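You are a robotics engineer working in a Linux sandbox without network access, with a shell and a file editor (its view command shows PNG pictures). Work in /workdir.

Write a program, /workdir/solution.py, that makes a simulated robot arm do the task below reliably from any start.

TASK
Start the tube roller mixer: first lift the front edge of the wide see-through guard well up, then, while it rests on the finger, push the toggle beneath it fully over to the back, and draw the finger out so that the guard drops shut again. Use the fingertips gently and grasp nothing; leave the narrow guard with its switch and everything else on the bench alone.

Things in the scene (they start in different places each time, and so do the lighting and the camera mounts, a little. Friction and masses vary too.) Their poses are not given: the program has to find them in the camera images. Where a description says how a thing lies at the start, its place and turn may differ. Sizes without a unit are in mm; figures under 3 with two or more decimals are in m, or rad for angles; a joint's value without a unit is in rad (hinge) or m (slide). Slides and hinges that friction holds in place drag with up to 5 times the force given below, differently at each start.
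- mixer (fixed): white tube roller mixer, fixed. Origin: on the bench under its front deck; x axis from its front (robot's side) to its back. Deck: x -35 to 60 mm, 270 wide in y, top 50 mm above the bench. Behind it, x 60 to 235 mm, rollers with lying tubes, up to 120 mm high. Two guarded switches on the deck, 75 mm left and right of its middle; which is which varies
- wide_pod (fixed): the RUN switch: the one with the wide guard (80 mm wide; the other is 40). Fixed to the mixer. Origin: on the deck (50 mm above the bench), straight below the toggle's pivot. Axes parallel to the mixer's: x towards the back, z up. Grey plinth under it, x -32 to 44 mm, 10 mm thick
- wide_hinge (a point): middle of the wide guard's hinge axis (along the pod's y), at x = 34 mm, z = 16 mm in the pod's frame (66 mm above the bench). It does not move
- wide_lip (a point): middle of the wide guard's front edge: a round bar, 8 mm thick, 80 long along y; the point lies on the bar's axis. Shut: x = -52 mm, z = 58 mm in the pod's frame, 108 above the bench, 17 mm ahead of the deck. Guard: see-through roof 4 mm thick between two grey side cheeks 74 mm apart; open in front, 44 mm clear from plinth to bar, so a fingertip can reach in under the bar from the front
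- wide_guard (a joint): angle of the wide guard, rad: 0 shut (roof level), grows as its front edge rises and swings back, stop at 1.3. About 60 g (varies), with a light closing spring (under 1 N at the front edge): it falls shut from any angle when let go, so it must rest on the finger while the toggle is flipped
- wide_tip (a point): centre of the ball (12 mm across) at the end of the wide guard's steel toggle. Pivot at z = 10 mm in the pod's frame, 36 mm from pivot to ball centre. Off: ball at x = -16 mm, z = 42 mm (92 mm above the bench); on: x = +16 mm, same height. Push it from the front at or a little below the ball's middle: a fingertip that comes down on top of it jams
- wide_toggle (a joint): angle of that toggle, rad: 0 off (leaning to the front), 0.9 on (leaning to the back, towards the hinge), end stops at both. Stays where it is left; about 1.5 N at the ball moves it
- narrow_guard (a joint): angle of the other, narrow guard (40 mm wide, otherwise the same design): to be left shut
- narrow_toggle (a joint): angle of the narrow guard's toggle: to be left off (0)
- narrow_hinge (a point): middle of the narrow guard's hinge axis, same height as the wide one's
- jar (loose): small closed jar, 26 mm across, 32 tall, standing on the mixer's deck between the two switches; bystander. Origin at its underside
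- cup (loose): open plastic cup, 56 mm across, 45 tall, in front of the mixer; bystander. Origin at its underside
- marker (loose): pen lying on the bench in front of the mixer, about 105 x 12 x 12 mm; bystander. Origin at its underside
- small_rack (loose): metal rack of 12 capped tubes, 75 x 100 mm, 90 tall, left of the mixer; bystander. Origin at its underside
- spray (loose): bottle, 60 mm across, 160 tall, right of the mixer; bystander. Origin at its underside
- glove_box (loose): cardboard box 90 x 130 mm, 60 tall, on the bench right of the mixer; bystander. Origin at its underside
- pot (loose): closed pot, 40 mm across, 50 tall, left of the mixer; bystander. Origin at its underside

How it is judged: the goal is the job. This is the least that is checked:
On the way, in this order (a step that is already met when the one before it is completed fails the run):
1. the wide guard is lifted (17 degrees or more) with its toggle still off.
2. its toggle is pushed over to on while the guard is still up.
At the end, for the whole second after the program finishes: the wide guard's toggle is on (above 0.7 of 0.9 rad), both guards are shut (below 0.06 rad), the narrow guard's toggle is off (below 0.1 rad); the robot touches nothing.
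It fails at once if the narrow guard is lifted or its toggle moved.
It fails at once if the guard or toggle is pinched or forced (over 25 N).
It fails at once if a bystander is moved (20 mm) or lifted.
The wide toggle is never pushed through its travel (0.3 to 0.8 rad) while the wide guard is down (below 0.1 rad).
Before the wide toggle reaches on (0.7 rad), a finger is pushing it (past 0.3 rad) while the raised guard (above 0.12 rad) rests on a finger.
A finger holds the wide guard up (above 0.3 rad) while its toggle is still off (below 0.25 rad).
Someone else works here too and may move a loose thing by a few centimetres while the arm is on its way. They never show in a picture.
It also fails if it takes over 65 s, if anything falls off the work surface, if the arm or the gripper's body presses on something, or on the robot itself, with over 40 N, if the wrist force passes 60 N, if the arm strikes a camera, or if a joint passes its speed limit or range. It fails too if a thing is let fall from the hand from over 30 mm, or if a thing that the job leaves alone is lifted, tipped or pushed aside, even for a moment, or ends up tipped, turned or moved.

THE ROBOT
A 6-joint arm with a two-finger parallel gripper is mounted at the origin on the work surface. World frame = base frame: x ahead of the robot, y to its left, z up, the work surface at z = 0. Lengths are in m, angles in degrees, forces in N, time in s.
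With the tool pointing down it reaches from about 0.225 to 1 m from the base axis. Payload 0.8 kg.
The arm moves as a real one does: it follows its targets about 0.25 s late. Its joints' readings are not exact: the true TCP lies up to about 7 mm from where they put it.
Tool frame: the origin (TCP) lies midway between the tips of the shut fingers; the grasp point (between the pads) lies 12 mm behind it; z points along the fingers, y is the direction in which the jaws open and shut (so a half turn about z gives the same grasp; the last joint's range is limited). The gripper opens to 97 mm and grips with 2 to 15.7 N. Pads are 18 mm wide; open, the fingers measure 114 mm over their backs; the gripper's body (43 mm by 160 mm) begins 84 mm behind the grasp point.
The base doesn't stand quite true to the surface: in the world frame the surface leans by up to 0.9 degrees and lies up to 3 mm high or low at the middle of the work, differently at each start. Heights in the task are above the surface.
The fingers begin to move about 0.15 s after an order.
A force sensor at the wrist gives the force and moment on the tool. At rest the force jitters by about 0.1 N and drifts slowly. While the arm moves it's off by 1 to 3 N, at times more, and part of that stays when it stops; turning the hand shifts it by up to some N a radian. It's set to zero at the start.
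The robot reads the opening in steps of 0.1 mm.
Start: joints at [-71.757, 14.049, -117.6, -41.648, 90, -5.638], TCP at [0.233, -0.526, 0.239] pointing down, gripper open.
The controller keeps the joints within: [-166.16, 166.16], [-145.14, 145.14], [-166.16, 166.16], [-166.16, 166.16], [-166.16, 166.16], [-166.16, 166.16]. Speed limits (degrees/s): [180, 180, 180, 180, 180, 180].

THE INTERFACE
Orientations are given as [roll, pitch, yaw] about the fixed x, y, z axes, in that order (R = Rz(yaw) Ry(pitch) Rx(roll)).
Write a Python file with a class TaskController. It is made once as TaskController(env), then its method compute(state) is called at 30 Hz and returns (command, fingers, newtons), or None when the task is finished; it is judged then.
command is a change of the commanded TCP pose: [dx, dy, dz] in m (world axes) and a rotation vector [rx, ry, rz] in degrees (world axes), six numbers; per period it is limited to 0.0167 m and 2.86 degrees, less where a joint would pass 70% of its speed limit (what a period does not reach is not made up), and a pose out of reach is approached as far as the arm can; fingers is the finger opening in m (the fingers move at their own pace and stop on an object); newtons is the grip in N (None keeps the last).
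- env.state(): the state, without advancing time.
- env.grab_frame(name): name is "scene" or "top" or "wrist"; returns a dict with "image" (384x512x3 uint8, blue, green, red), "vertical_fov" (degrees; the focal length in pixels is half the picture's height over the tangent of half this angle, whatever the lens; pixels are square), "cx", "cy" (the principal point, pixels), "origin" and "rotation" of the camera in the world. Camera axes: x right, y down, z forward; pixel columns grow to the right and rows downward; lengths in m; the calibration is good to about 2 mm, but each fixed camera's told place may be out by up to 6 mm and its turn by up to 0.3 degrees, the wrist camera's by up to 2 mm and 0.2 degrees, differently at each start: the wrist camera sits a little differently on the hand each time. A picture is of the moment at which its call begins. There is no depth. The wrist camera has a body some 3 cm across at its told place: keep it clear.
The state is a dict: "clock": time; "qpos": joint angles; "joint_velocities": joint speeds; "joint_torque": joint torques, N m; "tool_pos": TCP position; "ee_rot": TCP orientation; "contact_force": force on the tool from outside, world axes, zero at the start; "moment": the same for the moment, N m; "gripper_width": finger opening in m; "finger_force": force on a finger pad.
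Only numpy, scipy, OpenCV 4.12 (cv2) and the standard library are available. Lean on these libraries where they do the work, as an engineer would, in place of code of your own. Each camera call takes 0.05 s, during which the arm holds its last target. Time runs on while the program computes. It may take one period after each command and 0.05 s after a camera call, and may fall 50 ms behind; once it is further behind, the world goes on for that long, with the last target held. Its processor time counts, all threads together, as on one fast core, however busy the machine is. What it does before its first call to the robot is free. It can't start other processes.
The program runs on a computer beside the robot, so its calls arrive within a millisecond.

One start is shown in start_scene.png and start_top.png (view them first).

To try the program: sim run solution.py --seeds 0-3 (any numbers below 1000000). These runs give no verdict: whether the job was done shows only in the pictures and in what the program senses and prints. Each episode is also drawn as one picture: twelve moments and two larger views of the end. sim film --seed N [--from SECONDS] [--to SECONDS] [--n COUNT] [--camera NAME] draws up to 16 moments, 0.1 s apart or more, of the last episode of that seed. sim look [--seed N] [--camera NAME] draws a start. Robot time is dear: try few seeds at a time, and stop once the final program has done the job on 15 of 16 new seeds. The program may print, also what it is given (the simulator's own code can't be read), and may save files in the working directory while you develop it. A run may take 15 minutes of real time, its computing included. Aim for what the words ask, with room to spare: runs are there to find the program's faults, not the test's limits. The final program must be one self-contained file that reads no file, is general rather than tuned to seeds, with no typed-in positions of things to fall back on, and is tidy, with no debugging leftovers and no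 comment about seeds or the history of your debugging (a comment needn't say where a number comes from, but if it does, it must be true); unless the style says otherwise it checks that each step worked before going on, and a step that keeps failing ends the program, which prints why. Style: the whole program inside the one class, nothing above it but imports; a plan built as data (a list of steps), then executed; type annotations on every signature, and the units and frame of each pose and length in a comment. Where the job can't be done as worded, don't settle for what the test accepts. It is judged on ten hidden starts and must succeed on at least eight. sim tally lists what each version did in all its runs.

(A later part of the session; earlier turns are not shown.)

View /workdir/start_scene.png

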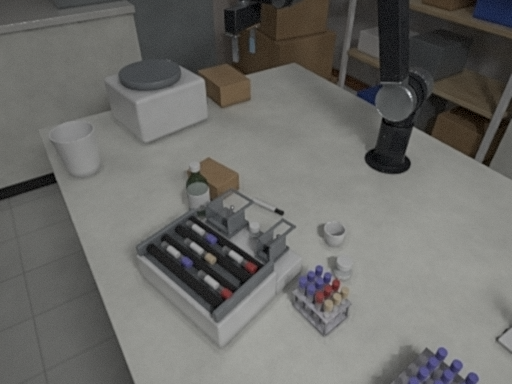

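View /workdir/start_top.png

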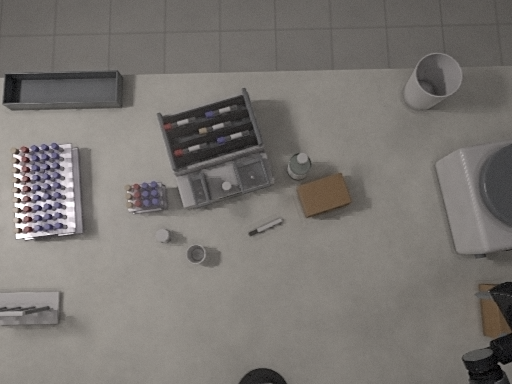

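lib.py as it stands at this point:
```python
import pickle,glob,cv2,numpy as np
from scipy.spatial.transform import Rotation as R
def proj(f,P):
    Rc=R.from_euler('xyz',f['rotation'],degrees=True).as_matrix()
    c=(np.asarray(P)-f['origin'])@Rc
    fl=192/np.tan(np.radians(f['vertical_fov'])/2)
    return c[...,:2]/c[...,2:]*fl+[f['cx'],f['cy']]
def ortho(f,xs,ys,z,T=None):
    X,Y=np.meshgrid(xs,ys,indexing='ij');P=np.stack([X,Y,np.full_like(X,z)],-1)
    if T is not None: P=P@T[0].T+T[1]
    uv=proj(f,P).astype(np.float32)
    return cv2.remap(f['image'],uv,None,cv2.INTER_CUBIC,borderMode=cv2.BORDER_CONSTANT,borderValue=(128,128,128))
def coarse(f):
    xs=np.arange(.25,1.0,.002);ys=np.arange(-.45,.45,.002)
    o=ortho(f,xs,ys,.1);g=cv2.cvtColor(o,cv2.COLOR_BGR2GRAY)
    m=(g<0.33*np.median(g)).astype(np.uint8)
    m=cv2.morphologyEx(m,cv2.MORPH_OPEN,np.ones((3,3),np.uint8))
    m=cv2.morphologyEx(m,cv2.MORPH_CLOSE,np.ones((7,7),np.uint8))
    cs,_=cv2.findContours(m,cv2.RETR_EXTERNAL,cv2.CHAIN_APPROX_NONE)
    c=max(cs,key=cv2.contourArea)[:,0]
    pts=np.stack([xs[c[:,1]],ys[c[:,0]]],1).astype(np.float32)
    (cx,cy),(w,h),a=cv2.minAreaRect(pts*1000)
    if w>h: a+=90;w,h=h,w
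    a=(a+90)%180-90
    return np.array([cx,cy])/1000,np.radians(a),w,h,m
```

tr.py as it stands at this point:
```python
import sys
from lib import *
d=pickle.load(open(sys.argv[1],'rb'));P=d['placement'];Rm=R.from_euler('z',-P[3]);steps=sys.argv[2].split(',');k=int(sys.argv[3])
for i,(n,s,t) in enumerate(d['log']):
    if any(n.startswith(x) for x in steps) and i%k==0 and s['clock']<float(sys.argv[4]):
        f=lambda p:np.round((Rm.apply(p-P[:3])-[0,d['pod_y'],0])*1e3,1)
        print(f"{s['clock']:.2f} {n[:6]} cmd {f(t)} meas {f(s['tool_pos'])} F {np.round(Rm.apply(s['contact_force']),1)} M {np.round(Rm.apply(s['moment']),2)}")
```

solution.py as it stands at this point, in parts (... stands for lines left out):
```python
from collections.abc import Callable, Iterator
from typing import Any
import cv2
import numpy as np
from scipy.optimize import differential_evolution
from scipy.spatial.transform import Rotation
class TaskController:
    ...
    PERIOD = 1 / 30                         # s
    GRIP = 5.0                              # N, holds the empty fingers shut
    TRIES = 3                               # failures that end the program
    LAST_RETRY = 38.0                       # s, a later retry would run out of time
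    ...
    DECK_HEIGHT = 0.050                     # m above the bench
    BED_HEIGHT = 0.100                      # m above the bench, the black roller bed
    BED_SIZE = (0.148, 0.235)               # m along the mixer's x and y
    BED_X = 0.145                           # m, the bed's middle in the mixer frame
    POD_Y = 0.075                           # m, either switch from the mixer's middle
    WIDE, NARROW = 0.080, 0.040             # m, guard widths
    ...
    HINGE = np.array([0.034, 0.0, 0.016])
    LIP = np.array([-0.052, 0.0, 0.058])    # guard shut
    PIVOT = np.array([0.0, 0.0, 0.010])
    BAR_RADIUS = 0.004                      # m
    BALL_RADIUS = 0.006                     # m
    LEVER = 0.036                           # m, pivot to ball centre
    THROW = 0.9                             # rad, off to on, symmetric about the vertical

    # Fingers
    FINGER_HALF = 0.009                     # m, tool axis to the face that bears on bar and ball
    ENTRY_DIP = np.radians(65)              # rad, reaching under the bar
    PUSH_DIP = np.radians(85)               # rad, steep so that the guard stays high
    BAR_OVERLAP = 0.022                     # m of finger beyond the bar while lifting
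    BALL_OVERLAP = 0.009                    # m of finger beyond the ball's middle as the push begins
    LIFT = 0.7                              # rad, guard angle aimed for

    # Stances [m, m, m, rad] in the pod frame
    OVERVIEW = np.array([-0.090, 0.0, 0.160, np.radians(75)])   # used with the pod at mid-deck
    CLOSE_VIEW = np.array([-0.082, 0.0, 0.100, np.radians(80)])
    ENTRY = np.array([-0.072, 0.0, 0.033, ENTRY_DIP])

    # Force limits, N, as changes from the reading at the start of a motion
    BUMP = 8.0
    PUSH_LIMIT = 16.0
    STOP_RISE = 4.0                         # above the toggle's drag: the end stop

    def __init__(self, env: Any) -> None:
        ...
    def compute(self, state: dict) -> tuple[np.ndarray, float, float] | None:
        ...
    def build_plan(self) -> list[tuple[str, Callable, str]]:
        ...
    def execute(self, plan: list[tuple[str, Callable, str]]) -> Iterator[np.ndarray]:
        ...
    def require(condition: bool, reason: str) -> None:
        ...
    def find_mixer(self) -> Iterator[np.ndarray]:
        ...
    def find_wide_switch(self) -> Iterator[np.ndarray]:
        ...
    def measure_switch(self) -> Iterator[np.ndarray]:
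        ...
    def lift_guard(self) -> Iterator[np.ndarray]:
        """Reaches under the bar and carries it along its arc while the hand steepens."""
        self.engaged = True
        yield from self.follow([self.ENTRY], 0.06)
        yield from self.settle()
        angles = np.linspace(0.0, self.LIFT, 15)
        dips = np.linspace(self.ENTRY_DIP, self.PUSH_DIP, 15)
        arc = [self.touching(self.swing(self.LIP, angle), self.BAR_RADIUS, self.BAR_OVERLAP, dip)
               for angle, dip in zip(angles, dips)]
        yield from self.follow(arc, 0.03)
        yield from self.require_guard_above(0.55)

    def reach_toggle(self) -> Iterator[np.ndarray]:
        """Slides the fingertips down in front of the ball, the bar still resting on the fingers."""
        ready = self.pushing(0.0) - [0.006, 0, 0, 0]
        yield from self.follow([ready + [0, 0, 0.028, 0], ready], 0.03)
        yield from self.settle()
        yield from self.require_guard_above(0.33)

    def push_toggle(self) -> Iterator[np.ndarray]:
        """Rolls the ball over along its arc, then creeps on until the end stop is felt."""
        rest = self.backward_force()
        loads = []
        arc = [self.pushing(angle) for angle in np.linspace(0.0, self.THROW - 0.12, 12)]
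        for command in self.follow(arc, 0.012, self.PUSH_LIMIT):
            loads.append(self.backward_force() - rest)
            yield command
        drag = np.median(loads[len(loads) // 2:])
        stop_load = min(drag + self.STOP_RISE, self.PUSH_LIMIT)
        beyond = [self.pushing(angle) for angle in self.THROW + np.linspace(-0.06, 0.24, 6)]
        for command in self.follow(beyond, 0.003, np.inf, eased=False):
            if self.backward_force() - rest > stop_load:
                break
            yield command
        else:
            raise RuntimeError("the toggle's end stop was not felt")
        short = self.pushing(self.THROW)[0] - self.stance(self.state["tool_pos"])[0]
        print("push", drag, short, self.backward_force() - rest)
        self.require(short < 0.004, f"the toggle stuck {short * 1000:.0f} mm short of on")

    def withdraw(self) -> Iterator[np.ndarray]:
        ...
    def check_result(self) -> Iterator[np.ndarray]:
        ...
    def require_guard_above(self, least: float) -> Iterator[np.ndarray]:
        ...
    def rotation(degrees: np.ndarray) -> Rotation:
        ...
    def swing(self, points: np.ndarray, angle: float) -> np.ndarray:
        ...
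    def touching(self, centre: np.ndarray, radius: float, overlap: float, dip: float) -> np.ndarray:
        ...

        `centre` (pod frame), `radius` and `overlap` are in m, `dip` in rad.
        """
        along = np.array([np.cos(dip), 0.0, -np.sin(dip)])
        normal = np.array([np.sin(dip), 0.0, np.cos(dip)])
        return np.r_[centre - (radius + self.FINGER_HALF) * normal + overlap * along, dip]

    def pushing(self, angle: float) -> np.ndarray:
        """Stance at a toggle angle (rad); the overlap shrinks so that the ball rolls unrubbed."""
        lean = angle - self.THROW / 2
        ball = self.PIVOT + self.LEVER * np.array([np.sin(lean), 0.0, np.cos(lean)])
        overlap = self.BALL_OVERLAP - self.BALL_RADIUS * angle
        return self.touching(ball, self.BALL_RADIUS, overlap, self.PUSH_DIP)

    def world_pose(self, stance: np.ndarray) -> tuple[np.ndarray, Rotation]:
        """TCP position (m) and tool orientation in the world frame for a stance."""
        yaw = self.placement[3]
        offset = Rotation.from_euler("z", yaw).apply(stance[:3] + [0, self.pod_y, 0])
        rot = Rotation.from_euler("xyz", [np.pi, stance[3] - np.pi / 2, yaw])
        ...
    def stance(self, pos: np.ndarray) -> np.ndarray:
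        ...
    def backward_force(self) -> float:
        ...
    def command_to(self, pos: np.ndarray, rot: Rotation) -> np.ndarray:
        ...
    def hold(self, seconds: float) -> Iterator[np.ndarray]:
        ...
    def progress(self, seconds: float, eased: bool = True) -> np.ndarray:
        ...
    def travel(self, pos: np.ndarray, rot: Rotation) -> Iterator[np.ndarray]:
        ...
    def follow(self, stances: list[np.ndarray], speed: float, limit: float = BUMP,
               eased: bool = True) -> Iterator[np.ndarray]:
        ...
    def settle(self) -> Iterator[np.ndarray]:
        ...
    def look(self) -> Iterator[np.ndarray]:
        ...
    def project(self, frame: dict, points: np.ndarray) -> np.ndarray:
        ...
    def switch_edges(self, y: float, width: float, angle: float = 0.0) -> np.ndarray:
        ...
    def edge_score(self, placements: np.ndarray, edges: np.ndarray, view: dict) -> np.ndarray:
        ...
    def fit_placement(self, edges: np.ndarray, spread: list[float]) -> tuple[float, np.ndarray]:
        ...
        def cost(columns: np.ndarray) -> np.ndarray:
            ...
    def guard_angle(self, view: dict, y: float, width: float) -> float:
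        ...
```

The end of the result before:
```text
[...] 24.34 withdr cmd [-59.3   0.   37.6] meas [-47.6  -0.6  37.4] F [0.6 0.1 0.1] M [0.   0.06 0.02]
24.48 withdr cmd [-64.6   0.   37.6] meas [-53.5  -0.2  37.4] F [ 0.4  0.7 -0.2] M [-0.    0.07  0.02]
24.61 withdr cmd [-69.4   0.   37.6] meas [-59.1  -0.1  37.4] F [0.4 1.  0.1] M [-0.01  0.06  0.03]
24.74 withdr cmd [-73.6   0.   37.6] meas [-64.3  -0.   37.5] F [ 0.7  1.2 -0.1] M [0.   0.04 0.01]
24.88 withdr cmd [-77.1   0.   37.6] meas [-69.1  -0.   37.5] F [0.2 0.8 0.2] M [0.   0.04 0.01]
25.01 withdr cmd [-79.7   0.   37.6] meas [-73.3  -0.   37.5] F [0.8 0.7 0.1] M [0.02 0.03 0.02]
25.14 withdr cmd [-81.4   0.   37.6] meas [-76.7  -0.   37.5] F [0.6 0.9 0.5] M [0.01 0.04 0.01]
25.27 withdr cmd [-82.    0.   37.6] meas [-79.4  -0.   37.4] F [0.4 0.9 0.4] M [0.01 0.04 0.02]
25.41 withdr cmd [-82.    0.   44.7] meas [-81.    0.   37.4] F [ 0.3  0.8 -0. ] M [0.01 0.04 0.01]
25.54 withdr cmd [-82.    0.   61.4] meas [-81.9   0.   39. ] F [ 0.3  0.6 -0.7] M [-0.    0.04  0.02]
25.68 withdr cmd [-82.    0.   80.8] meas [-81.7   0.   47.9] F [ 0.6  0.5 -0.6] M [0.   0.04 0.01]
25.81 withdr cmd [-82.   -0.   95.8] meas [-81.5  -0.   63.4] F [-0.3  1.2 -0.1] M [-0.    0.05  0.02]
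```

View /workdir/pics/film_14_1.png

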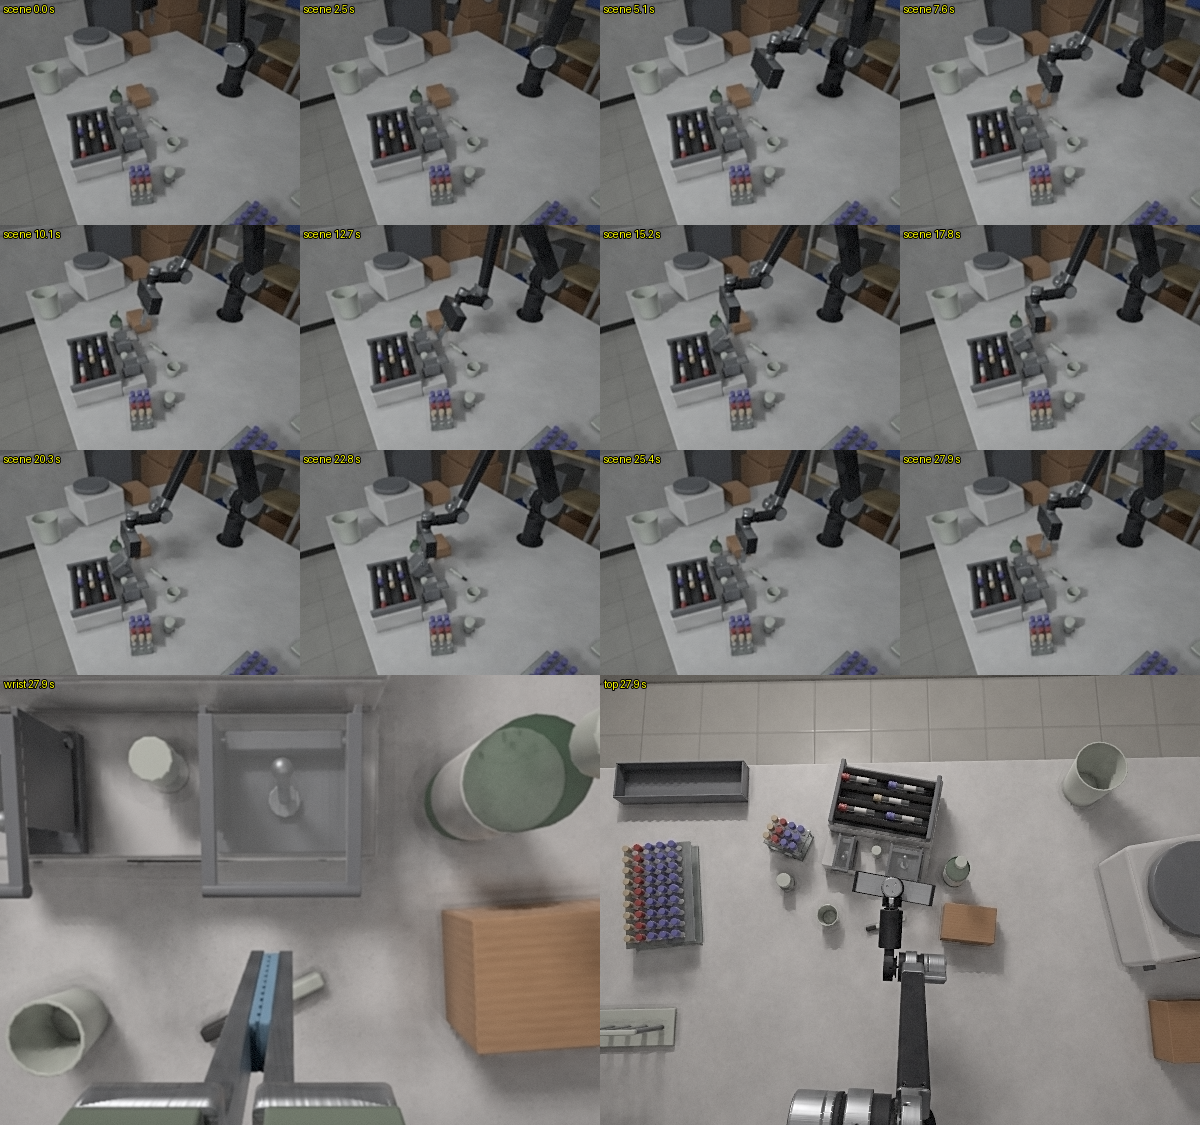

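```bash
cd /workdir; sim film --seed 1 --from 18.5 --to 23 --n 6 --camera wrist; sim film --seed 1 --from 18.5 --to 23 --n 4 --camera scene
cat > ov.py <<'E'
import sys
from lib import *
d=pickle.load(open(sys.argv[1],'rb'));P=d['placement'];Rm=R.from_euler('z',P[3])
W=lambda p:Rm.apply(np.array(p)+[0,d['pod_y'],0])+P[:3]
t=[]
for n,f in d['frames'][-4:]:
    im=cv2.resize(cv2.convertScaleAbs(f['image'],alpha=1.8,beta=-60),None,fx=3,fy=3,interpolation=cv2.INTER_CUBIC)
    for a in (0,.7,.9):
        c=[.036*np.sin(a-.45),0,.01+.036*np.cos(a-.45)];uv=proj(f,W([c,np.add(c,[0,.006,0])]))
        cv2.circle(im,tuple(((uv[0]+.5)*3).astype(int)),int(3*np.linalg.norm(uv[1]-uv[0])),(0,0,255) if a!=.7 else (0,160,0),1)
    t.append(im[0:900,480:1030])
cv2.imwrite('m.png',np.hstack(t))
E
python ov.py data/run_0.657_0.060.pkl
```

View /workdir/m.png

```text
picture: /workdir/pics/part_0_1.png
picture: /workdir/pics/part_1_1.png
```

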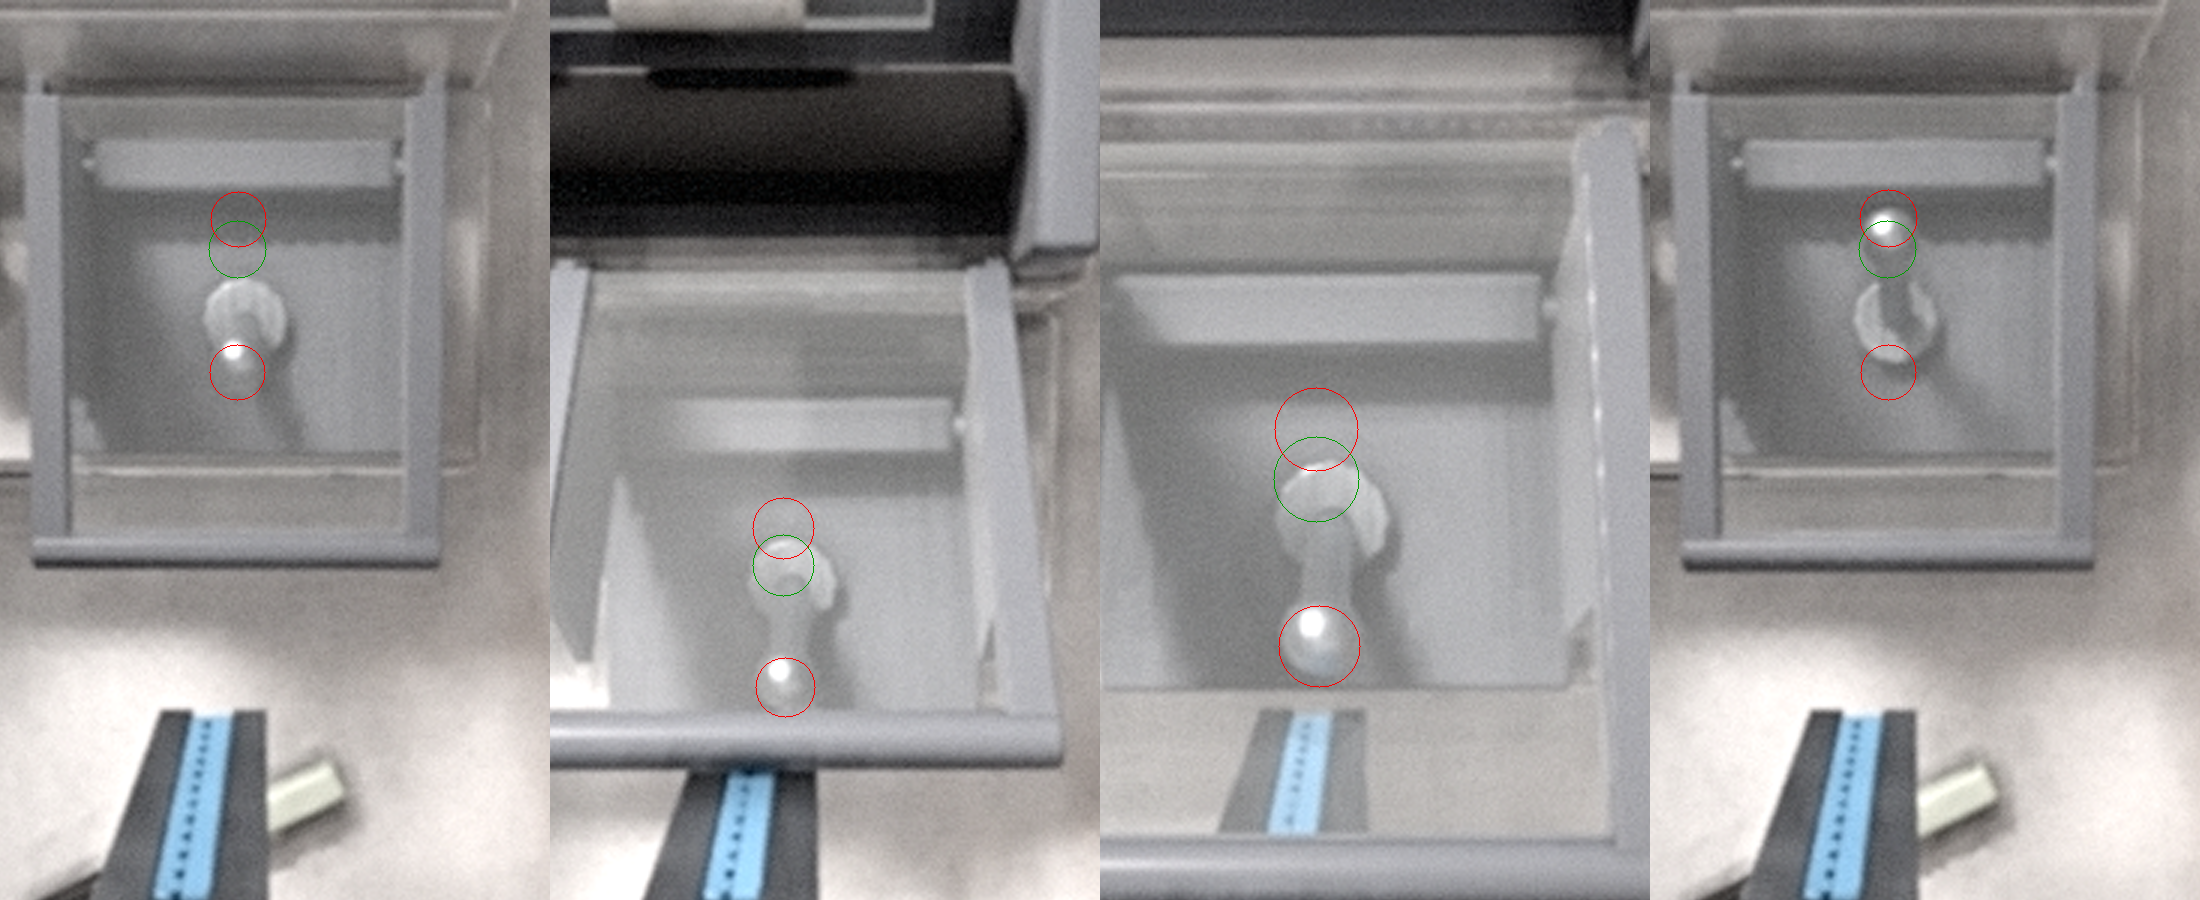

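View /workdir/pics/part_0_1.png

View /workdir/pics/part_1_1.png

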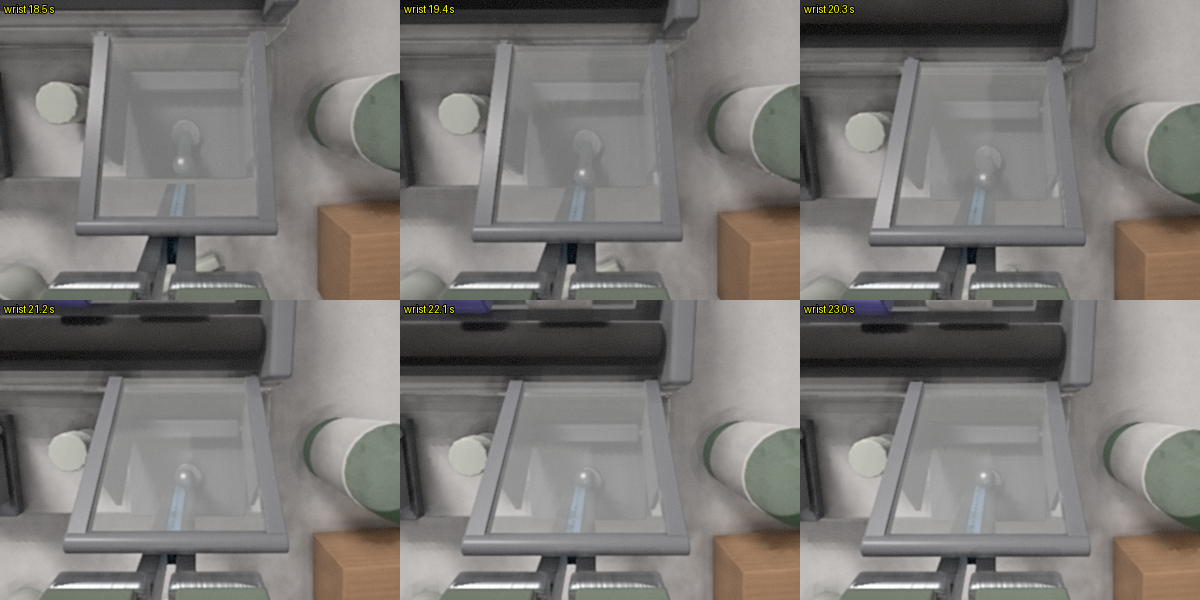

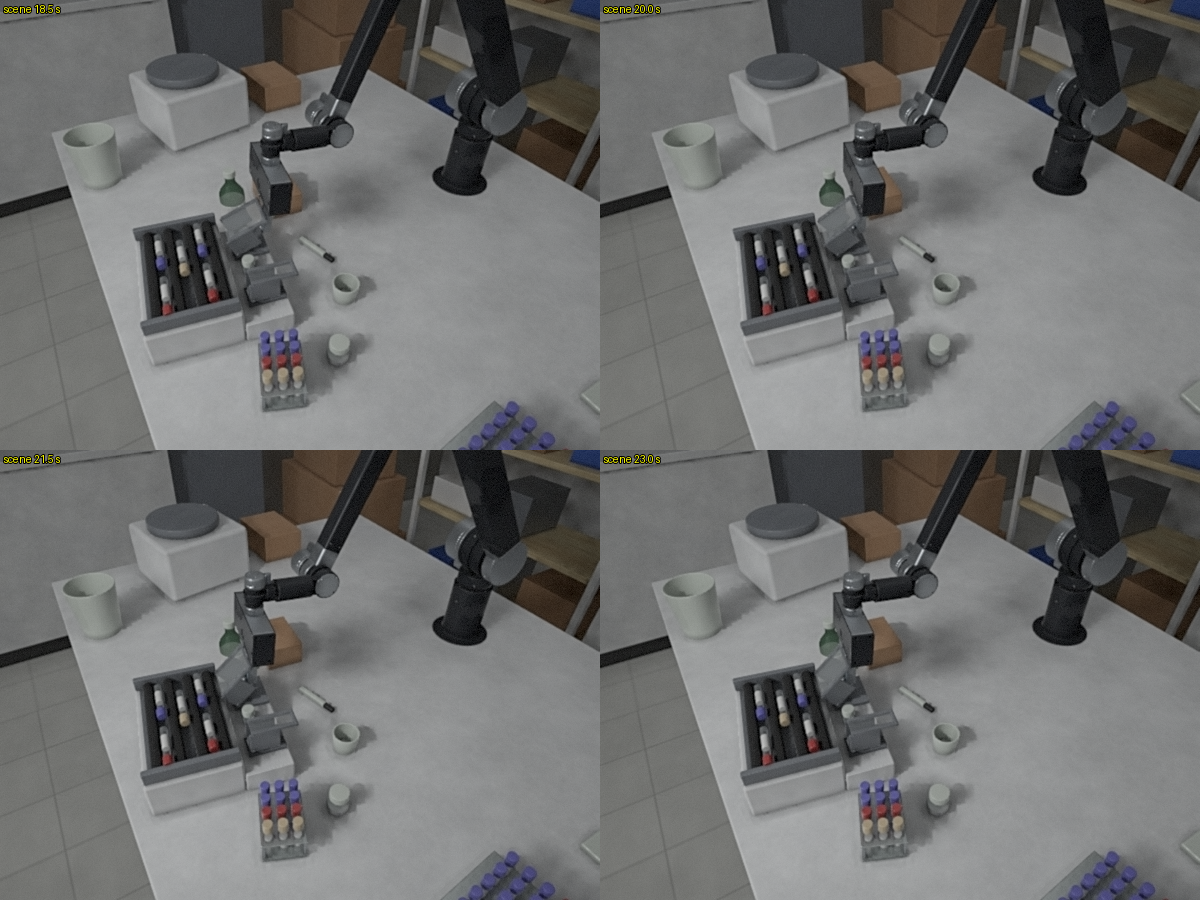

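```bash
cd /workdir; python - <<'E'
s=open('solution.py').read()
def rep(a,b):
    global s
    assert s.count(a)==1,a
    s=s.replace(a,b)
rep('''    ENTRY_DIP = np.radians(65)              # rad, reaching under the bar
    PUSH_DIP = np.radians(85)               # rad, steep so that the guard stays high
    BAR_OVERLAP = 0.022                     # m of finger beyond the bar while lifting
''','''    ENTRY_DIP = np.radians(58)              # rad; steeper fingers would wedge on the shut guard's bar
    PUSH_DIPS = np.radians([74, 60])        # rad, toggle off and on: keeps the guard at a middling angle
    BAR_OVERLAPS = (0.027, 0.014)           # m of finger beyond the bar, guard shut and lifted
''')
rep("LIFT = 0.7                              # rad, guard angle aimed for","LIFT = 0.6                              # rad; much higher, the guard's back meets the roller housing")
rep("[-0.072, 0.0, 0.033, ENTRY_DIP]","[-0.070, 0.0, 0.030, ENTRY_DIP]")
rep('''        """Reaches under the bar and carries it along its arc while the hand steepens."""''','''        """Reaches under the bar and carries it up. The fingers outrun the bar, so friction helps."""''')
rep('''        angles = np.linspace(0.0, self.LIFT, 15)
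        dips = np.linspace(self.ENTRY_DIP, self.PUSH_DIP, 15)
        arc = [self.touching(self.swing(self.LIP, angle), self.BAR_RADIUS, self.BAR_OVERLAP, dip)
               for angle, dip in zip(angles, dips)]
        yield from self.follow(arc, 0.03)
        yield from self.require_guard_above(0.55)
''','''        knots = np.linspace([-0.03, self.BAR_OVERLAPS[0], self.ENTRY_DIP],
                            [self.LIFT, self.BAR_OVERLAPS[1], self.PUSH_DIPS[0]], 15)
        arc = [self.touching(self.swing(self.LIP, angle), self.BAR_RADIUS, overlap, dip)
               for angle, overlap, dip in knots]
        yield from self.follow(arc[:1], 0.025)
        yield from self.hold(0.3)
        yield from self.follow(arc[1:], 0.025)
        yield from self.require_guard_above(0.48)
''')
rep('''        ready = self.pushing(0.0) - [0.006, 0, 0, 0]
        yield from self.follow([ready + [0, 0, 0.028, 0], ready], 0.03)
        yield from self.settle()
        yield from self.require_guard_above(0.33)
''','''        path = [self.touching(self.ball(0.0), self.BALL_RADIUS + 0.004, overlap, self.PUSH_DIPS[0])
                for overlap in (-0.016, self.BALL_OVERLAP)]
        yield from self.follow(path, 0.025)
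        yield from self.settle()
        yield from self.require_guard_above(0.25)
''')
rep('''    def pushing(self, angle: float) -> np.ndarray:
        """Stance at a toggle angle (rad); the overlap shrinks so that the ball rolls unrubbed."""
        lean = angle - self.THROW / 2
        ball = self.PIVOT + self.LEVER * np.array([np.sin(lean), 0.0, np.cos(lean)])
        overlap = self.BALL_OVERLAP - self.BALL_RADIUS * angle
        return self.touching(ball, self.BALL_RADIUS, overlap, self.PUSH_DIP)
''','''    def ball(self, angle: float) -> np.ndarray:
        """Centre of the toggle's ball (m, pod frame) at a toggle angle (rad)."""
        lean = angle - self.THROW / 2
        return self.PIVOT + self.LEVER * np.array([np.sin(lean), 0.0, np.cos(lean)])

    def pushing(self, angle: float) -> np.ndarray:
        """Stance at a toggle angle (rad); the overlap shrinks as the ball rolls towards the tips."""
        overlap = self.BALL_OVERLAP - self.BALL_RADIUS * angle
        dip = np.interp(angle, [0.0, self.THROW], self.PUSH_DIPS)
        return self.touching(self.ball(angle), self.BALL_RADIUS, overlap, dip)
''')
rep("self.THROW + np.linspace(-0.06, 0.24, 6)","self.THROW + np.linspace(-0.06, 0.30, 7)")
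open('solution.py','w').write(s)
E
cat solution.py shim.py > dev.py; sim run dev.py --seeds 0-2;  python tr.py data/run_0.624_0.034.pkl lift,reach,push 4 60 | tail -n +16 | cut -c1-130
```

```text
seed 0: ran (30.25 s, 0.98 s of it while the program computed)
  peaks (forces smoothed over 0.04 s; joint_speed as a share of its limit): {'wrist_N': 10.47, 'joint_speed': 0.57}
  printed:
    layout (np.float64(0.2668296992778778), array([ 0.62429126,  0.03448701,  0.05610361, -0.37572359]), -0.075) (np.float64(0.20296259224414825), array([ 0.61704028,  0.01646571,  0.05604804, -0.37743076]), 0.075)
    measure 0.28030604124069214 [-0.  -0.7 -1.3 -2. ]
    angle 0.0 0.279 0.102
    angle 0.58 0.302 0.111
    angle 0.31 0.271 0.099
    push 3.510927494988419 -0.000708326106983603 8.076286189250904
    angle 0.0 0.283 0.08
    done: toggle on, guard shut
    data/run_0.624_0.034.pkl
seed 1: ran (30.52 s, 0.98 s of it while the program computed)
  peaks (forces smoothed over 0.04 s; joint_speed as a share of its limit): {'wrist_N': 15.49, 'joint_speed': 0.54}
  printed:
    layout (np.float64(0.203593909740448), array([ 0.65570392,  0.06028673,  0.05251358, -0.21647694]), -0.075) (np.float64(0.1603267341852188), array([ 0.66041086,  0.07951422,  0.05221707, -0.21006003]), 0.075)
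    measure 0.19198113679885864 [ 1.1 -0.5 -0.3 -4.9]
    angle 0.0 0.195 0.084
    angle 0.59 0.212 0.098
    angle 0.32 0.21 0.083
    push 6.822768534664659 -0.000234116506129675 11.144364724529895
    angle 0.0 0.18 0.074
    done: toggle on, guard shut
    data/run_0.657_0.060.pkl
seed 2: ran (29.59 s, 1.02 s of it while the program computed)
  peaks (forces smoothed over 0.04 s; joint_speed as a share of its limit): {'wrist_N': 11.39, 'joint_speed': 0.6}
  printed:
    layout (np.float64(0.26433202624320984), array([ 0.55308815, -0.13735572,  0.05002679, -0.79817366]), -0.075) (np.float64(0.19749827682971954), array([ 0.53910476, -0.15094282,  0.04987413, -0.79897074]), 0.075)
    measure 0.27436500787734985 [-0.1 -0.8 -1.4 -2. ]
    angle 0.0 0.279 0.094
    angle 0.58 0.268 0.106
    angle 0.31 0.261 0.097
    push 3.6794369073271342 -0.0006747732885334394 7.809804479263704
    angle 0.0 0.277 0.083
    done: toggle on, guard shut
    data/run_0.553_-0.138.pkl
seed 0 drawn, picture: /workdir/pics/film_17_0.png
seed 1 drawn, picture: /workdir/pics/film_17_1.png
seed 2 drawn, picture: /workdir/pics/film_17_2.png
3 run
12.03 lift g cmd [-67.1   0.   29.4] meas [-69.7  -0.2  30.5] F [-0.5 -0.7 -0.7] M [-0.02  0.28 -0.  ]
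12.17 lift g cmd [-62.9   0.   28.5] meas [-70.   -0.3  29.3] F [-0.6 -0.5 -0.7] M [-0.02  0.27 -0.01]
12.30 lift g cmd [-58.2   0.   27.4] meas [-70.1  -0.3  28.4] F [-1.2 -0.4 -0.6] M [-0.02  0.29 -0.01]
12.43 lift g cmd [-53.8   0.   26.5] meas [-65.9   1.1  27.5] F [-1.1 -0.1 -0.4] M [-0.    0.29  0.01]
12.57 lift g cmd [-50.7   0.   25.8] meas [-60.4   1.5  26.8] F [-1.   0.3 -0.6] M [-0.01  0.27  0.  ]
12.70 lift g cmd [-49.9   0.   25.6] meas [-55.6   0.8  26. ] F [-0.5 -0.7 -0.6] M [-0.02  0.28 -0.  ]
12.83 lift g cmd [-49.9   0.   25.6] meas [-52.4   0.1  25.5] F [-0.7 -0.5 -0.3] M [-0.02  0.28  0.  ]
12.97 lift g cmd [-49.9   0.   25.6] meas [-51.1  -0.1  25.3] F [-0.5 -0.7 -0.2] M [-0.02  0.28  0.  ]
13.10 lift g cmd [-49.9   0.   26.1] meas [-50.7  -0.3  25.1] F [-0.6 -0.4 -0.7] M [-0.02  0.27 -0.  ]
13.23 lift g cmd [-49.6   0.   27.5] meas [-50.7  -0.3  24.8] F [-0.6 -0.4 -0.6] M [-0.02  0.28  0.  ]
13.37 lift g cmd [-49.2   0.   29.6] meas [-51.2  -0.5  23.1] F [-0.8 -0.3 -0.5] M [-0.03  0.28 -0.01]
13.50 lift g cmd [-48.7   0.   32.5] meas [-51.4  -0.6  23.1] F [-0.9 -0.4 -0.7] M [-0.01  0.29 -0.  ]
13.63 lift g cmd [-47.9   0.   35.9] meas [-50.4  -0.4  27.1] F [-0.9 -0.5 -0.8] M [-0.03  0.27 -0.02]
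13.77 lift g cmd [-46.8   0.   39.8] meas [-49.4  -0.2  31.2] F [-1.  -0.5 -0.4] M [-0.02  0.31 -0.  ]
13.90 lift g cmd [-45.5   0.   43.9] meas [-48.5  -0.2  35. ] F [-1.1 -0.9 -0.8] M [-0.02  0.32 -0.  ]
14.03 lift g cmd [-43.9   0.   48.3] meas [-47.4  -0.2  39. ] F [-1.3 -0.3 -0.7] M [-0.01  0.31 -0.  ]
14.17 lift g cmd [-42.    0.   52.8] meas [-46.   -0.2  43.1] F [-1.1 -0.1 -0.5] M [-0.03  0.3  -0.  ]
14.30 lift g cmd [-39.9   0.   57.2] meas [-44.5  -0.2  47.4] F [-0.9 -0.2 -0.8] M [-0.01  0.3   0.  ]
14.43 lift g cmd [-37.5   0.   61.5] meas [-42.6  -0.2  51.8] F [-0.9 -0.6 -1.6] M [-0.02  0.28 -0.  ]
14.57 lift g cmd [-35.1   0.   65.6] meas [-40.5  -0.2  56.3] F [-0.7 -0.7 -0.6] M [-0.02  0.28 -0.01]
14.70 lift g cmd [-32.5   0.   69.4] meas [-38.3  -0.2  60.5] F [-0.9 -0.5 -0.9] M [-0.02  0.27 -0.01]
14.83 lift g cmd [-30.    0.   72.8] meas [-35.9  -0.2  64.6] F [-1.5 -0.6 -1.1] M [-0.02  0.26  0.01]
14.97 lift g cmd [-27.7   0.   75.7] meas [-33.4  -0.3  68.4] F [-1.3 -0.6 -0.4] M [-0.02  0.26  0.01]
15.10 lift g cmd [-25.6   0.   78.2] meas [-31.   -0.3  71.8] F [-1.2  0.  -0.4] M [-0.02  0.25 -0.  ]
15.23 lift g cmd [-23.9   0.   80.1] meas [-28.7  -0.3  74.8] F [-0.7 -0.5 -1. ] M [-0.02  0.24  0.  ]
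15.37 lift g cmd [-22.6   0.   81.4] meas [-26.5  -0.3  77.4] F [-1.  -0.6 -0.9] M [-0.01  0.23 -0.  ]
15.50 lift g cmd [-22.    0.   82.1] meas [-24.7  -0.2  79.3] F [-0.8 -0.7 -0.5] M [-0.02  0.23  0.  ]
15.63 lift g cmd [-21.9   0.   82.2] meas [-23.4  -0.2  80.6] F [-0.7 -0.4 -0.7] M [-0.02  0.21  0.  ]
15.77 lift g cmd [-21.9   0.   82.2] meas [-22.8  -0.2  81.3] F [-0.8 -0.5 -0.4] M [-0.02  0.2   0.01]
15.90 lift g cmd [-21.9   0.   82.2] meas [-22.6  -0.2  81.5] F [-1.  -0.4 -0.7] M [-0.01  0.21  0.01]
16.03 lift g cmd [-21.9   0.   82.2] meas [-22.5  -0.2  81.5] F [-1.  -0.5 -0.5] M [-0.01  0.21  0.01]
16.17 lift g cmd [-21.9   0.   82.2] meas [-22.5  -0.2  81.6] F [-1.  -0.4 -0.6] M [-0.01  0.21  0.  ]
16.35 reach  cmd [-22.2   0.   81.7] meas [-22.4  -0.2  81.6] F [-1.1 -0.3 -0.6] M [-0.02  0.21  0.01]
16.48 reach  cmd [-22.9   0.   80.4] meas [-22.4  -0.2  81.6] F [-1.  -0.6 -0.6] M [-0.02  0.21  0.  ]
16.62 reach  cmd [-24.1   0.   78.3] meas [-22.5  -0.2  81.6] F [-1.1 -0.5 -0.4] M [-0.02  0.21  0.  ]
16.75 reach  cmd [-25.6   0.   75.5] meas [-21.6   0.   82.8] F [-1.4 -0.4 -0.6] M [-0.03  0.22 -0.01]
16.88 reach  cmd [-27.4   0.   72.2] meas [-20.6   0.3  83.4] F [-0.7 -0.4  0.4] M [-0.01  0.21  0.01]
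17.02 reach  cmd [-29.5   0.   68.5] meas [-23.5  -0.5  78.4] F [-1.3 -0.4  0.2] M [-0.    0.22  0.  ]
17.15 reach  cmd [-31.7   0.   64.5] meas [-26.5  -1.3  73. ] F [-1.7 -0.4  0.3] M [-0.    0.23  0.01]
17.28 reach  cmd [-34.1   0.   60.2] meas [-29.   -1.9  68.4] F [-1.4 -0.4  0.2] M [-0.01  0.22 -0.01]
17.42 reach  cmd [-36.5   0.   55.9] meas [-31.6  -1.4  64.1] F [-1.6 -0.8 -0.5] M [-0.06  0.23 -0.  ]
17.55 reach  cmd [-38.    0.   51.5] meas [-34.3  -0.8  59.7] F [-1.5 -0.3 -0.4] M [-0.05  0.26 -0.02]
17.68 reach  cmd [-36.7   0.   46.9] meas [-36.8  -0.3  55.4] F [-2.4 -0.5  0.3] M [-0.05  0.27 -0.01]
17.82 reach  cmd [-35.4   0.   42.5] meas [-37.6  -0.1  50.9] F [-2.  -0.7  0.6] M [-0.01  0.3   0.  ]
17.95 reach  cmd [-34.3   0.   38.5] meas [-37.5  -0.1  46.2] F [-2.3  0.1  0.8] M [-0.02  0.3  -0.01]
18.08 reach  cmd [-33.3   0.   35. ] meas [-37.6  -0.1  41.4] F [-2.  -0.2  0.3] M [-0.01  0.31  0.  ]
18.22 reach  cmd [-32.5   0.   32.2] meas [-37.7  -0.2  36.8] F [-2.3 -1.1  0.5] M [-0.01  0.32  0.01]
18.35 reach  cmd [-31.9   0.   30.1] meas [-37.    0.   33.4] F [-2.3 -0.7  0.8] M [-0.04  0.35 -0.  ]
18.48 reach  cmd [-31.5   0.   28.8] meas [-34.8   0.6  31.4] F [-2.3 -0.9  0.4] M [-0.04  0.31  0.  ]
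18.62 reach  cmd [-31.4   0.   28.5] meas [-33.5   0.9  29.7] F [-2.5 -0.5  0.7] M [-0.03  0.32 -0.  ]
18.75 reach  cmd [-31.4   0.   28.5] meas [-32.9   1.2  28.6] F [-2.2 -0.6  0.5] M [-0.04  0.31  0.  ]
18.88 reach  cmd [-31.4   0.   28.5] meas [-32.4   0.8  28.2] F [-1.5  0.2  0.2] M [0.05 0.26 0.03]
19.02 reach  cmd [-31.4   0.   28.5] meas [-32.    0.2  28.2] F [-1.3 -0.3 -0.2] M [0.04 0.23 0.03]
19.15 reach  cmd [-31.4   0.   28.5] meas [-31.9  -0.1  28.1] F [-1.1  0.  -0.2] M [0.05 0.23 0.03]
19.28 reach  cmd [-31.4   0.   28.5] meas [-31.9  -0.2  28.1] F [-1.6 -0.  -0.1] M [0.05 0.24 0.04]
19.42 reach  cmd [-31.4   0.   28.5] meas [-31.8  -0.3  28.1] F [-1.3 -0.1  0.1] M [0.04 0.23 0.03]
19.55 reach  cmd [-31.4   0.   28.5] meas [-31.5  -0.2  28.3] F [-2.  -0.6  0.1] M [-0.02  0.28  0.  ]
19.68 reach  cmd [-31.4   0.   28.5] meas [-31.3  -0.2  28.4] F [-2.  -0.6  0.4] M [-0.05  0.27 -0.01]
19.82 reach  cmd [-31.4   0.   28.5] meas [-31.4  -0.2  28.3] F [-2.  -0.7  0.5] M [-0.03  0.28 -0.  ]
20.00 push t cmd [-31.2   0.   28.6] meas [-31.5  -0.2  28.1] F [-2.3 -0.3  0.8] M [-0.01  0.31  0.01]
20.13 push t cmd [-30.6   0.   28.8] meas [-31.6  -0.2  28. ] F [-2.2 -0.3  0.7] M [0.01 0.29 0.01]
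20.27 push t cmd [-29.6   0.   29. ] meas [-31.4  -0.1  27.9] F [-2.  -0.6  0.4] M [-0.05  0.29  0.  ]
20.40 push t cmd [-28.4  -0.   29.4] meas [-30.6   0.1  28.2] F [-2.  -0.9  0.4] M [-0.05  0.27 -0.01]
20.53 push t cmd [-26.9   0.   30. ] meas [-29.8   0.3  28.4] F [-1.8 -0.3  0.4] M [-0.02  0.28  0.01]
20.67 push t cmd [-25.2   0.   30.8] meas [-28.5   0.2  28.8] F [-1.8 -0.2  0.2] M [-0.    0.28  0.01]
20.80 push t cmd [-23.3   0.   31.6] meas [-27.1   0.3  30.2] F [-1.1 -0.7 -0.5] M [-0.02  0.21 -0.  ]
20.93 push t cmd [-21.2   0.   32.3] meas [-25.1   0.3  32.2] F [-6.2 -0.9 -0.7] M [-0.06  1.04  0.01]
21.07 push t cmd [-19.   0.  33.] meas [-22.4   0.3  33.3] F [-7.3 -0.4  2.9] M [0.02 1.09 0.03]
21.20 push t cmd [-16.7   0.   33.6] meas [-20.    0.3  34.3] F [-6.9  0.4  2.9] M [0.13 1.01 0.07]
21.33 push t cmd [-14.4   0.   34. ] meas [-17.4   0.2  35.1] F [-6.1  1.4  2.4] M [0.24 0.96 0.12]
21.47 push t cmd [-12.1   0.   34.3] meas [-15.    0.1  35.7] F [-6.2  1.5  1.6] M [0.36 0.93 0.19]
21.60 push t cmd [-9.8  0.  34.4] meas [-12.6   0.   36. ] F [-5.6  2.6  1.4] M [0.47 0.91 0.24]
21.73 push t cmd [-7.6  0.  34.4] meas [-10.3  -0.2  36.1] F [-5.6  3.1  0.8] M [0.54 0.9  0.28]
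21.87 push t cmd [-5.6  0.  34.3] meas [-8.2 -0.5 36.1] F [-5.4  3.2  1.3] M [0.58 0.9  0.31]
22.00 push t cmd [-3.8  0.  34. ] meas [-6.4 -0.8 35.9] F [-5.8  3.3  1.1] M [0.57 0.9  0.33]
22.13 push t cmd [-2.3  0.  33.8] meas [-4.6 -1.2 35.6] F [-5.5  3.1  0.9] M [0.57 0.88 0.32]
22.27 push t cmd [-1.1  0.  33.5] meas [-3.2 -1.6 35.2] F [-5.6  3.   1.4] M [0.52 0.87 0.31]
22.40 push t cmd [-0.2  0.  33.3] meas [-2.  -2.2 34.8] F [-5.7  2.4  1.3] M [0.43 0.85 0.28]
22.53 push t cmd [ 0.4  0.  33.2] meas [-1.1 -2.3 34.4] F [-5.5  2.7  1.9] M [0.49 0.81 0.3 ]
22.67 push t cmd [ 0.6  0.  33.1] meas [-0.1 -2.4 34.3] F [-5.7  2.3  1.8] M [0.48 0.81 0.31]
22.80 push t cmd [ 1.  0. 33.] meas [ 0.6 -2.5 34.2] F [-5.2  2.9  1.2] M [0.5  0.76 0.32]
22.93 push t cmd [ 1.3  0.  32.9] meas [ 1.1 -2.5 34.2] F [-5.8  3.1  1.4] M [0.52 0.83 0.33]
23.07 push t cmd [ 1.7  0.  32.8] meas [ 1.3 -2.4 34. ] F [-5.7  2.2  1.7] M [0.48 0.8  0.31]
23.20 push t cmd [ 2.1  0.  32.7] meas [ 1.7 -2.3 34. ] F [-5.8  2.3  1.6] M [0.44 0.83 0.29]
23.33 push t cmd [ 2.5  0.  32.6] meas [ 2.1 -2.3 33.8] F [-5.6  2.5  1.6] M [0.44 0.83 0.3 ]
23.47 push t cmd [ 2.8  0.  32.4] meas [ 2.5 -2.3 33.7] F [-5.5  2.1  1.5] M [0.44 0.82 0.29]
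23.60 push t cmd [ 3.2  0.  32.3] meas [ 2.9 -2.3 33.6] F [-5.4  2.5  1.6] M [0.44 0.81 0.29]
23.73 push t cmd [ 3.6  0.  32.1] meas [ 3.2 -2.3 33.5] F [-5.5  2.1  1.6] M [0.43 0.8  0.3 ]
23.87 push t cmd [ 4.  0. 32.] meas [ 3.6 -2.3 33.4] F [-5.7  2.4  1.5] M [0.44 0.8  0.29]
24.00 push t cmd [ 4.3  0.  31.8] meas [ 4.  -2.3 33.2] F [-5.6  2.1  1.4] M [0.43 0.8  0.3 ]
24.13 push t cmd [ 4.7  0.  31.7] meas [ 4.4 -2.4 33.1] F [-5.3  2.4  1.4] M [0.43 0.8  0.3 ]
24.27 push t cmd [ 5.1  0.  31.6] meas [ 4.6 -2.3 32.9] F [-6.1  2.4  2.2] M [0.44 0.86 0.31]
24.40 push t cmd [ 5.4  0.  31.4] meas [ 4.8 -2.2 32.7] F [-6.9  2.2  2.5] M [0.44 0.94 0.3 ]
24.53 push t cmd [ 5.8  0.  31.3] meas [ 5.  -2.2 32.6] F [-7.8  2.   3.4] M [0.42 1.02 0.29]
```

```bash
cd /workdir; python tr.py data/run_0.657_0.060.pkl push,with 4 26 | cut -c1-130
cat > ov.py <<'E'
import sys
from lib import *
t=[]
for fn in sys.argv[1:]:
  d=pickle.load(open(fn,'rb'));P=d['placement'];Rm=R.from_euler('z',P[3])
  W=lambda p:Rm.apply(np.array(p)+[0,d['pod_y'],0])+P[:3]
  col=[]
  for n,f in (d['frames'][4],d['frames'][-1]):
    im=cv2.resize(cv2.convertScaleAbs(f['image'],alpha=1.8,beta=-60),None,fx=3,fy=3,interpolation=cv2.INTER_CUBIC)
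    for a in (0,.9):
        c=[.036*np.sin(a-.45),0,.01+.036*np.cos(a-.45)];uv=proj(f,W([c,np.add(c,[0,.0075,0])]))
        cv2.circle(im,tuple(((uv[0]+.5)*3).astype(int)),int(3*np.linalg.norm(uv[1]-uv[0])),(0,0,255),1)
    u,v=(proj(f,W([0,0,.045]))*3).astype(int)
    col.append(im[v-150:v+150,u-110:u+110])
  t.append(np.vstack(col))
while len(t)>8 and len(t)%8:t.append(t[0]*0)
cv2.imwrite('m.png',np.vstack([np.hstack(t[i:i+8]) for i in range(0,len(t),8)]))
E
python ov.py data/run_*
```

View /workdir/m.png

```text
20.00 push t cmd [-31.4   0.   28.5] meas [-31.4   0.5  28.2] F [-1.4  0.9  0.9] M [-0.01  0.26  0.02]
20.13 push t cmd [-31.    0.   28.7] meas [-31.5   0.2  28.1] F [-0.7  1.2  0.4] M [0.06 0.2  0.04]
20.27 push t cmd [-30.2  -0.   28.9] meas [-31.5  -0.3  28. ] F [-0.5  1.5  0.1] M [0.05 0.2  0.03]
20.40 push t cmd [-29.   -0.   29.2] meas [-30.8  -0.5  28.2] F [-1.2  0.9  0.7] M [0.03 0.24 0.03]
20.53 push t cmd [-27.6   0.   29.6] meas [-29.9  -0.6  28.4] F [-1.1  1.   0.9] M [0.02 0.25 0.03]
20.67 push t cmd [-26.1   0.   30.4] meas [-28.9  -0.7  28.7] F [-1.1  0.8  0.7] M [0.   0.24 0.01]
20.80 push t cmd [-24.3   0.   31.2] meas [-27.8  -0.6  29.4] F [-1.   0.5  0.4] M [-0.02  0.23  0.01]
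20.93 push t cmd [-22.3   0.   32. ] meas [-25.5  -0.3  31.9] F [-0.1  0.5 -0.1] M [-0.02  0.17  0.02]
21.07 push t cmd [-20.2   0.   32.7] meas [-23.8  -0.2  32.3] F [-10.9   0.6   5.8] M [-0.04  1.65 -0.  ]
21.20 push t cmd [-17.9  -0.   33.3] meas [-21.4  -0.2  33.4] F [-10.2   1.3   4.8] M [0.02 1.53 0.02]
21.33 push t cmd [-15.6   0.   33.8] meas [-19.   -0.2  34.1] F [-9.1  1.5  4.1] M [0.08 1.44 0.04]
21.47 push t cmd [-13.2   0.   34.1] meas [-16.5  -0.3  34.9] F [-8.8  1.7  3.9] M [0.16 1.36 0.08]
21.60 push t cmd [-10.9   0.   34.3] meas [-14.2  -0.3  35.3] F [-8.7  1.7  3.1] M [0.21 1.31 0.11]
21.73 push t cmd [-8.7  0.  34.4] meas [-11.9  -0.4  35.4] F [-7.8  2.1  3.2] M [0.25 1.31 0.13]
21.87 push t cmd [-6.6  0.  34.3] meas [-9.9 -0.6 35.4] F [-8.1  2.1  2.8] M [0.28 1.3  0.15]
22.00 push t cmd [-4.7  0.  34.2] meas [-7.9 -0.7 35.3] F [-7.8  2.6  2.1] M [0.3  1.3  0.17]
22.13 push t cmd [-3.   0.  33.9] meas [-6.2 -0.8 35.1] F [-7.6  3.2  2.4] M [0.34 1.26 0.19]
22.27 push t cmd [-1.6  0.  33.7] meas [-4.7 -0.9 34.8] F [-7.3  3.3  3.1] M [0.4  1.2  0.23]
22.40 push t cmd [-0.6  0.  33.4] meas [-3.3 -1.  34.5] F [-8.   3.9  3.7] M [0.41 1.14 0.25]
22.53 push t cmd [ 0.1  0.  33.3] meas [-2.3 -1.1 34.2] F [-7.8  3.8  4.5] M [0.46 1.06 0.28]
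22.67 push t cmd [ 0.5 -0.  33.2] meas [-1.5 -1.1 34. ] F [-7.5  3.8  4.9] M [0.51 0.99 0.32]
22.80 push t cmd [ 0.8  0.  33.1] meas [-1.  -1.1 33.9] F [-7.7  4.3  5.3] M [0.54 0.93 0.34]
22.93 push t cmd [ 1.1  0.  33. ] meas [-0.4 -1.2 33.7] F [-7.5  4.8  4.5] M [0.42 1.12 0.26]
23.07 push t cmd [ 1.5 -0.  32.9] meas [-0.1 -1.4 33.5] F [-7.9  3.9  4.6] M [0.41 1.04 0.27]
23.20 push t cmd [ 1.9  0.  32.7] meas [ 0.1 -1.4 33.4] F [-7.7  3.8  4.9] M [0.44 1.   0.28]
23.33 push t cmd [ 2.3  0.  32.6] meas [ 0.5 -1.4 33.4] F [-8.   3.7  5. ] M [0.44 1.02 0.29]
23.47 push t cmd [ 2.7  0.  32.5] meas [ 1.1 -1.4 33.3] F [-7.7  3.6  4.7] M [0.45 1.04 0.29]
23.60 push t cmd [ 3.   0.  32.3] meas [ 1.5 -1.4 33.1] F [-7.7  3.7  4.6] M [0.46 1.02 0.31]
23.73 push t cmd [ 3.4  0.  32.2] meas [ 1.9 -1.4 33. ] F [-7.7  3.9  4.3] M [0.48 1.01 0.31]
23.87 push t cmd [ 3.8 -0.  32.1] meas [ 2.3 -1.4 32.9] F [-7.8  4.   4.5] M [0.5  1.01 0.32]
24.00 push t cmd [ 4.1  0.  31.9] meas [ 2.7 -1.4 32.8] F [-7.6  4.5  4.5] M [0.51 1.01 0.34]
24.13 push t cmd [ 4.5  0.  31.8] meas [ 3.1 -1.5 32.7] F [-7.7  4.   4.6] M [0.51 0.99 0.34]
24.27 push t cmd [ 4.9  0.  31.6] meas [ 3.5 -1.4 32.5] F [-7.6  4.   4.6] M [0.52 0.98 0.35]
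24.40 push t cmd [ 5.3 -0.  31.5] meas [ 3.9 -1.4 32.4] F [-7.4  4.2  4.4] M [0.53 0.97 0.36]
24.53 push t cmd [ 5.6  0.  31.3] meas [ 4.3 -1.4 32.3] F [-7.7  4.2  4.4] M [0.52 0.96 0.35]
24.67 push t cmd [ 6.   0.  31.2] meas [ 4.5 -1.4 32.1] F [-9.1  4.1  5.7] M [0.52 1.1  0.35]
24.80 push t cmd [ 6.4  0.  31. ] meas [ 4.6 -1.3 32. ] F [-10.6   4.1   6.6] M [0.5  1.23 0.35]
24.93 withdr cmd [ 5.9 -0.  30.9] meas [ 4.7 -1.3 31.9] F [-12.2   4.    7.8] M [0.49 1.37 0.33]
25.07 withdr cmd [ 2.7 -0.  30.9] meas [ 4.8 -1.3 31.9] F [-13.    3.7   8.8] M [0.48 1.43 0.33]
25.20 withdr cmd [ 2.2 -0.  30.9] meas [ 4.8 -1.3 32.1] F [-13.2   3.7   6. ] M [0.45 1.76 0.31]
25.33 withdr cmd [ 0.6  0.  30.9] meas [ 4.9 -1.3 32.2] F [-13.5   3.7   3.6] M [0.43 2.09 0.31]
25.47 withdr cmd [-1.9  0.  30.9] meas [ 4.5 -1.4 32.5] F [-8.5  3.9  1.1] M [0.49 1.45 0.34]
25.60 withdr cmd [-5.2 -0.  30.9] meas [ 4.2 -2.  33. ] F [-3.2  2.9  0.3] M [0.29 0.71 0.2 ]
25.73 withdr cmd [-9.1 -0.  30.9] meas [ 2.3 -3.3 33. ] F [0.2 0.7 0.1] M [-0.    0.25  0.02]
25.87 withdr cmd [-13.7  -0.   30.9] meas [-3.1 -2.9 31.2] F [-0.3  1.1  0. ] M [-0.02  0.26 -0.  ]
```

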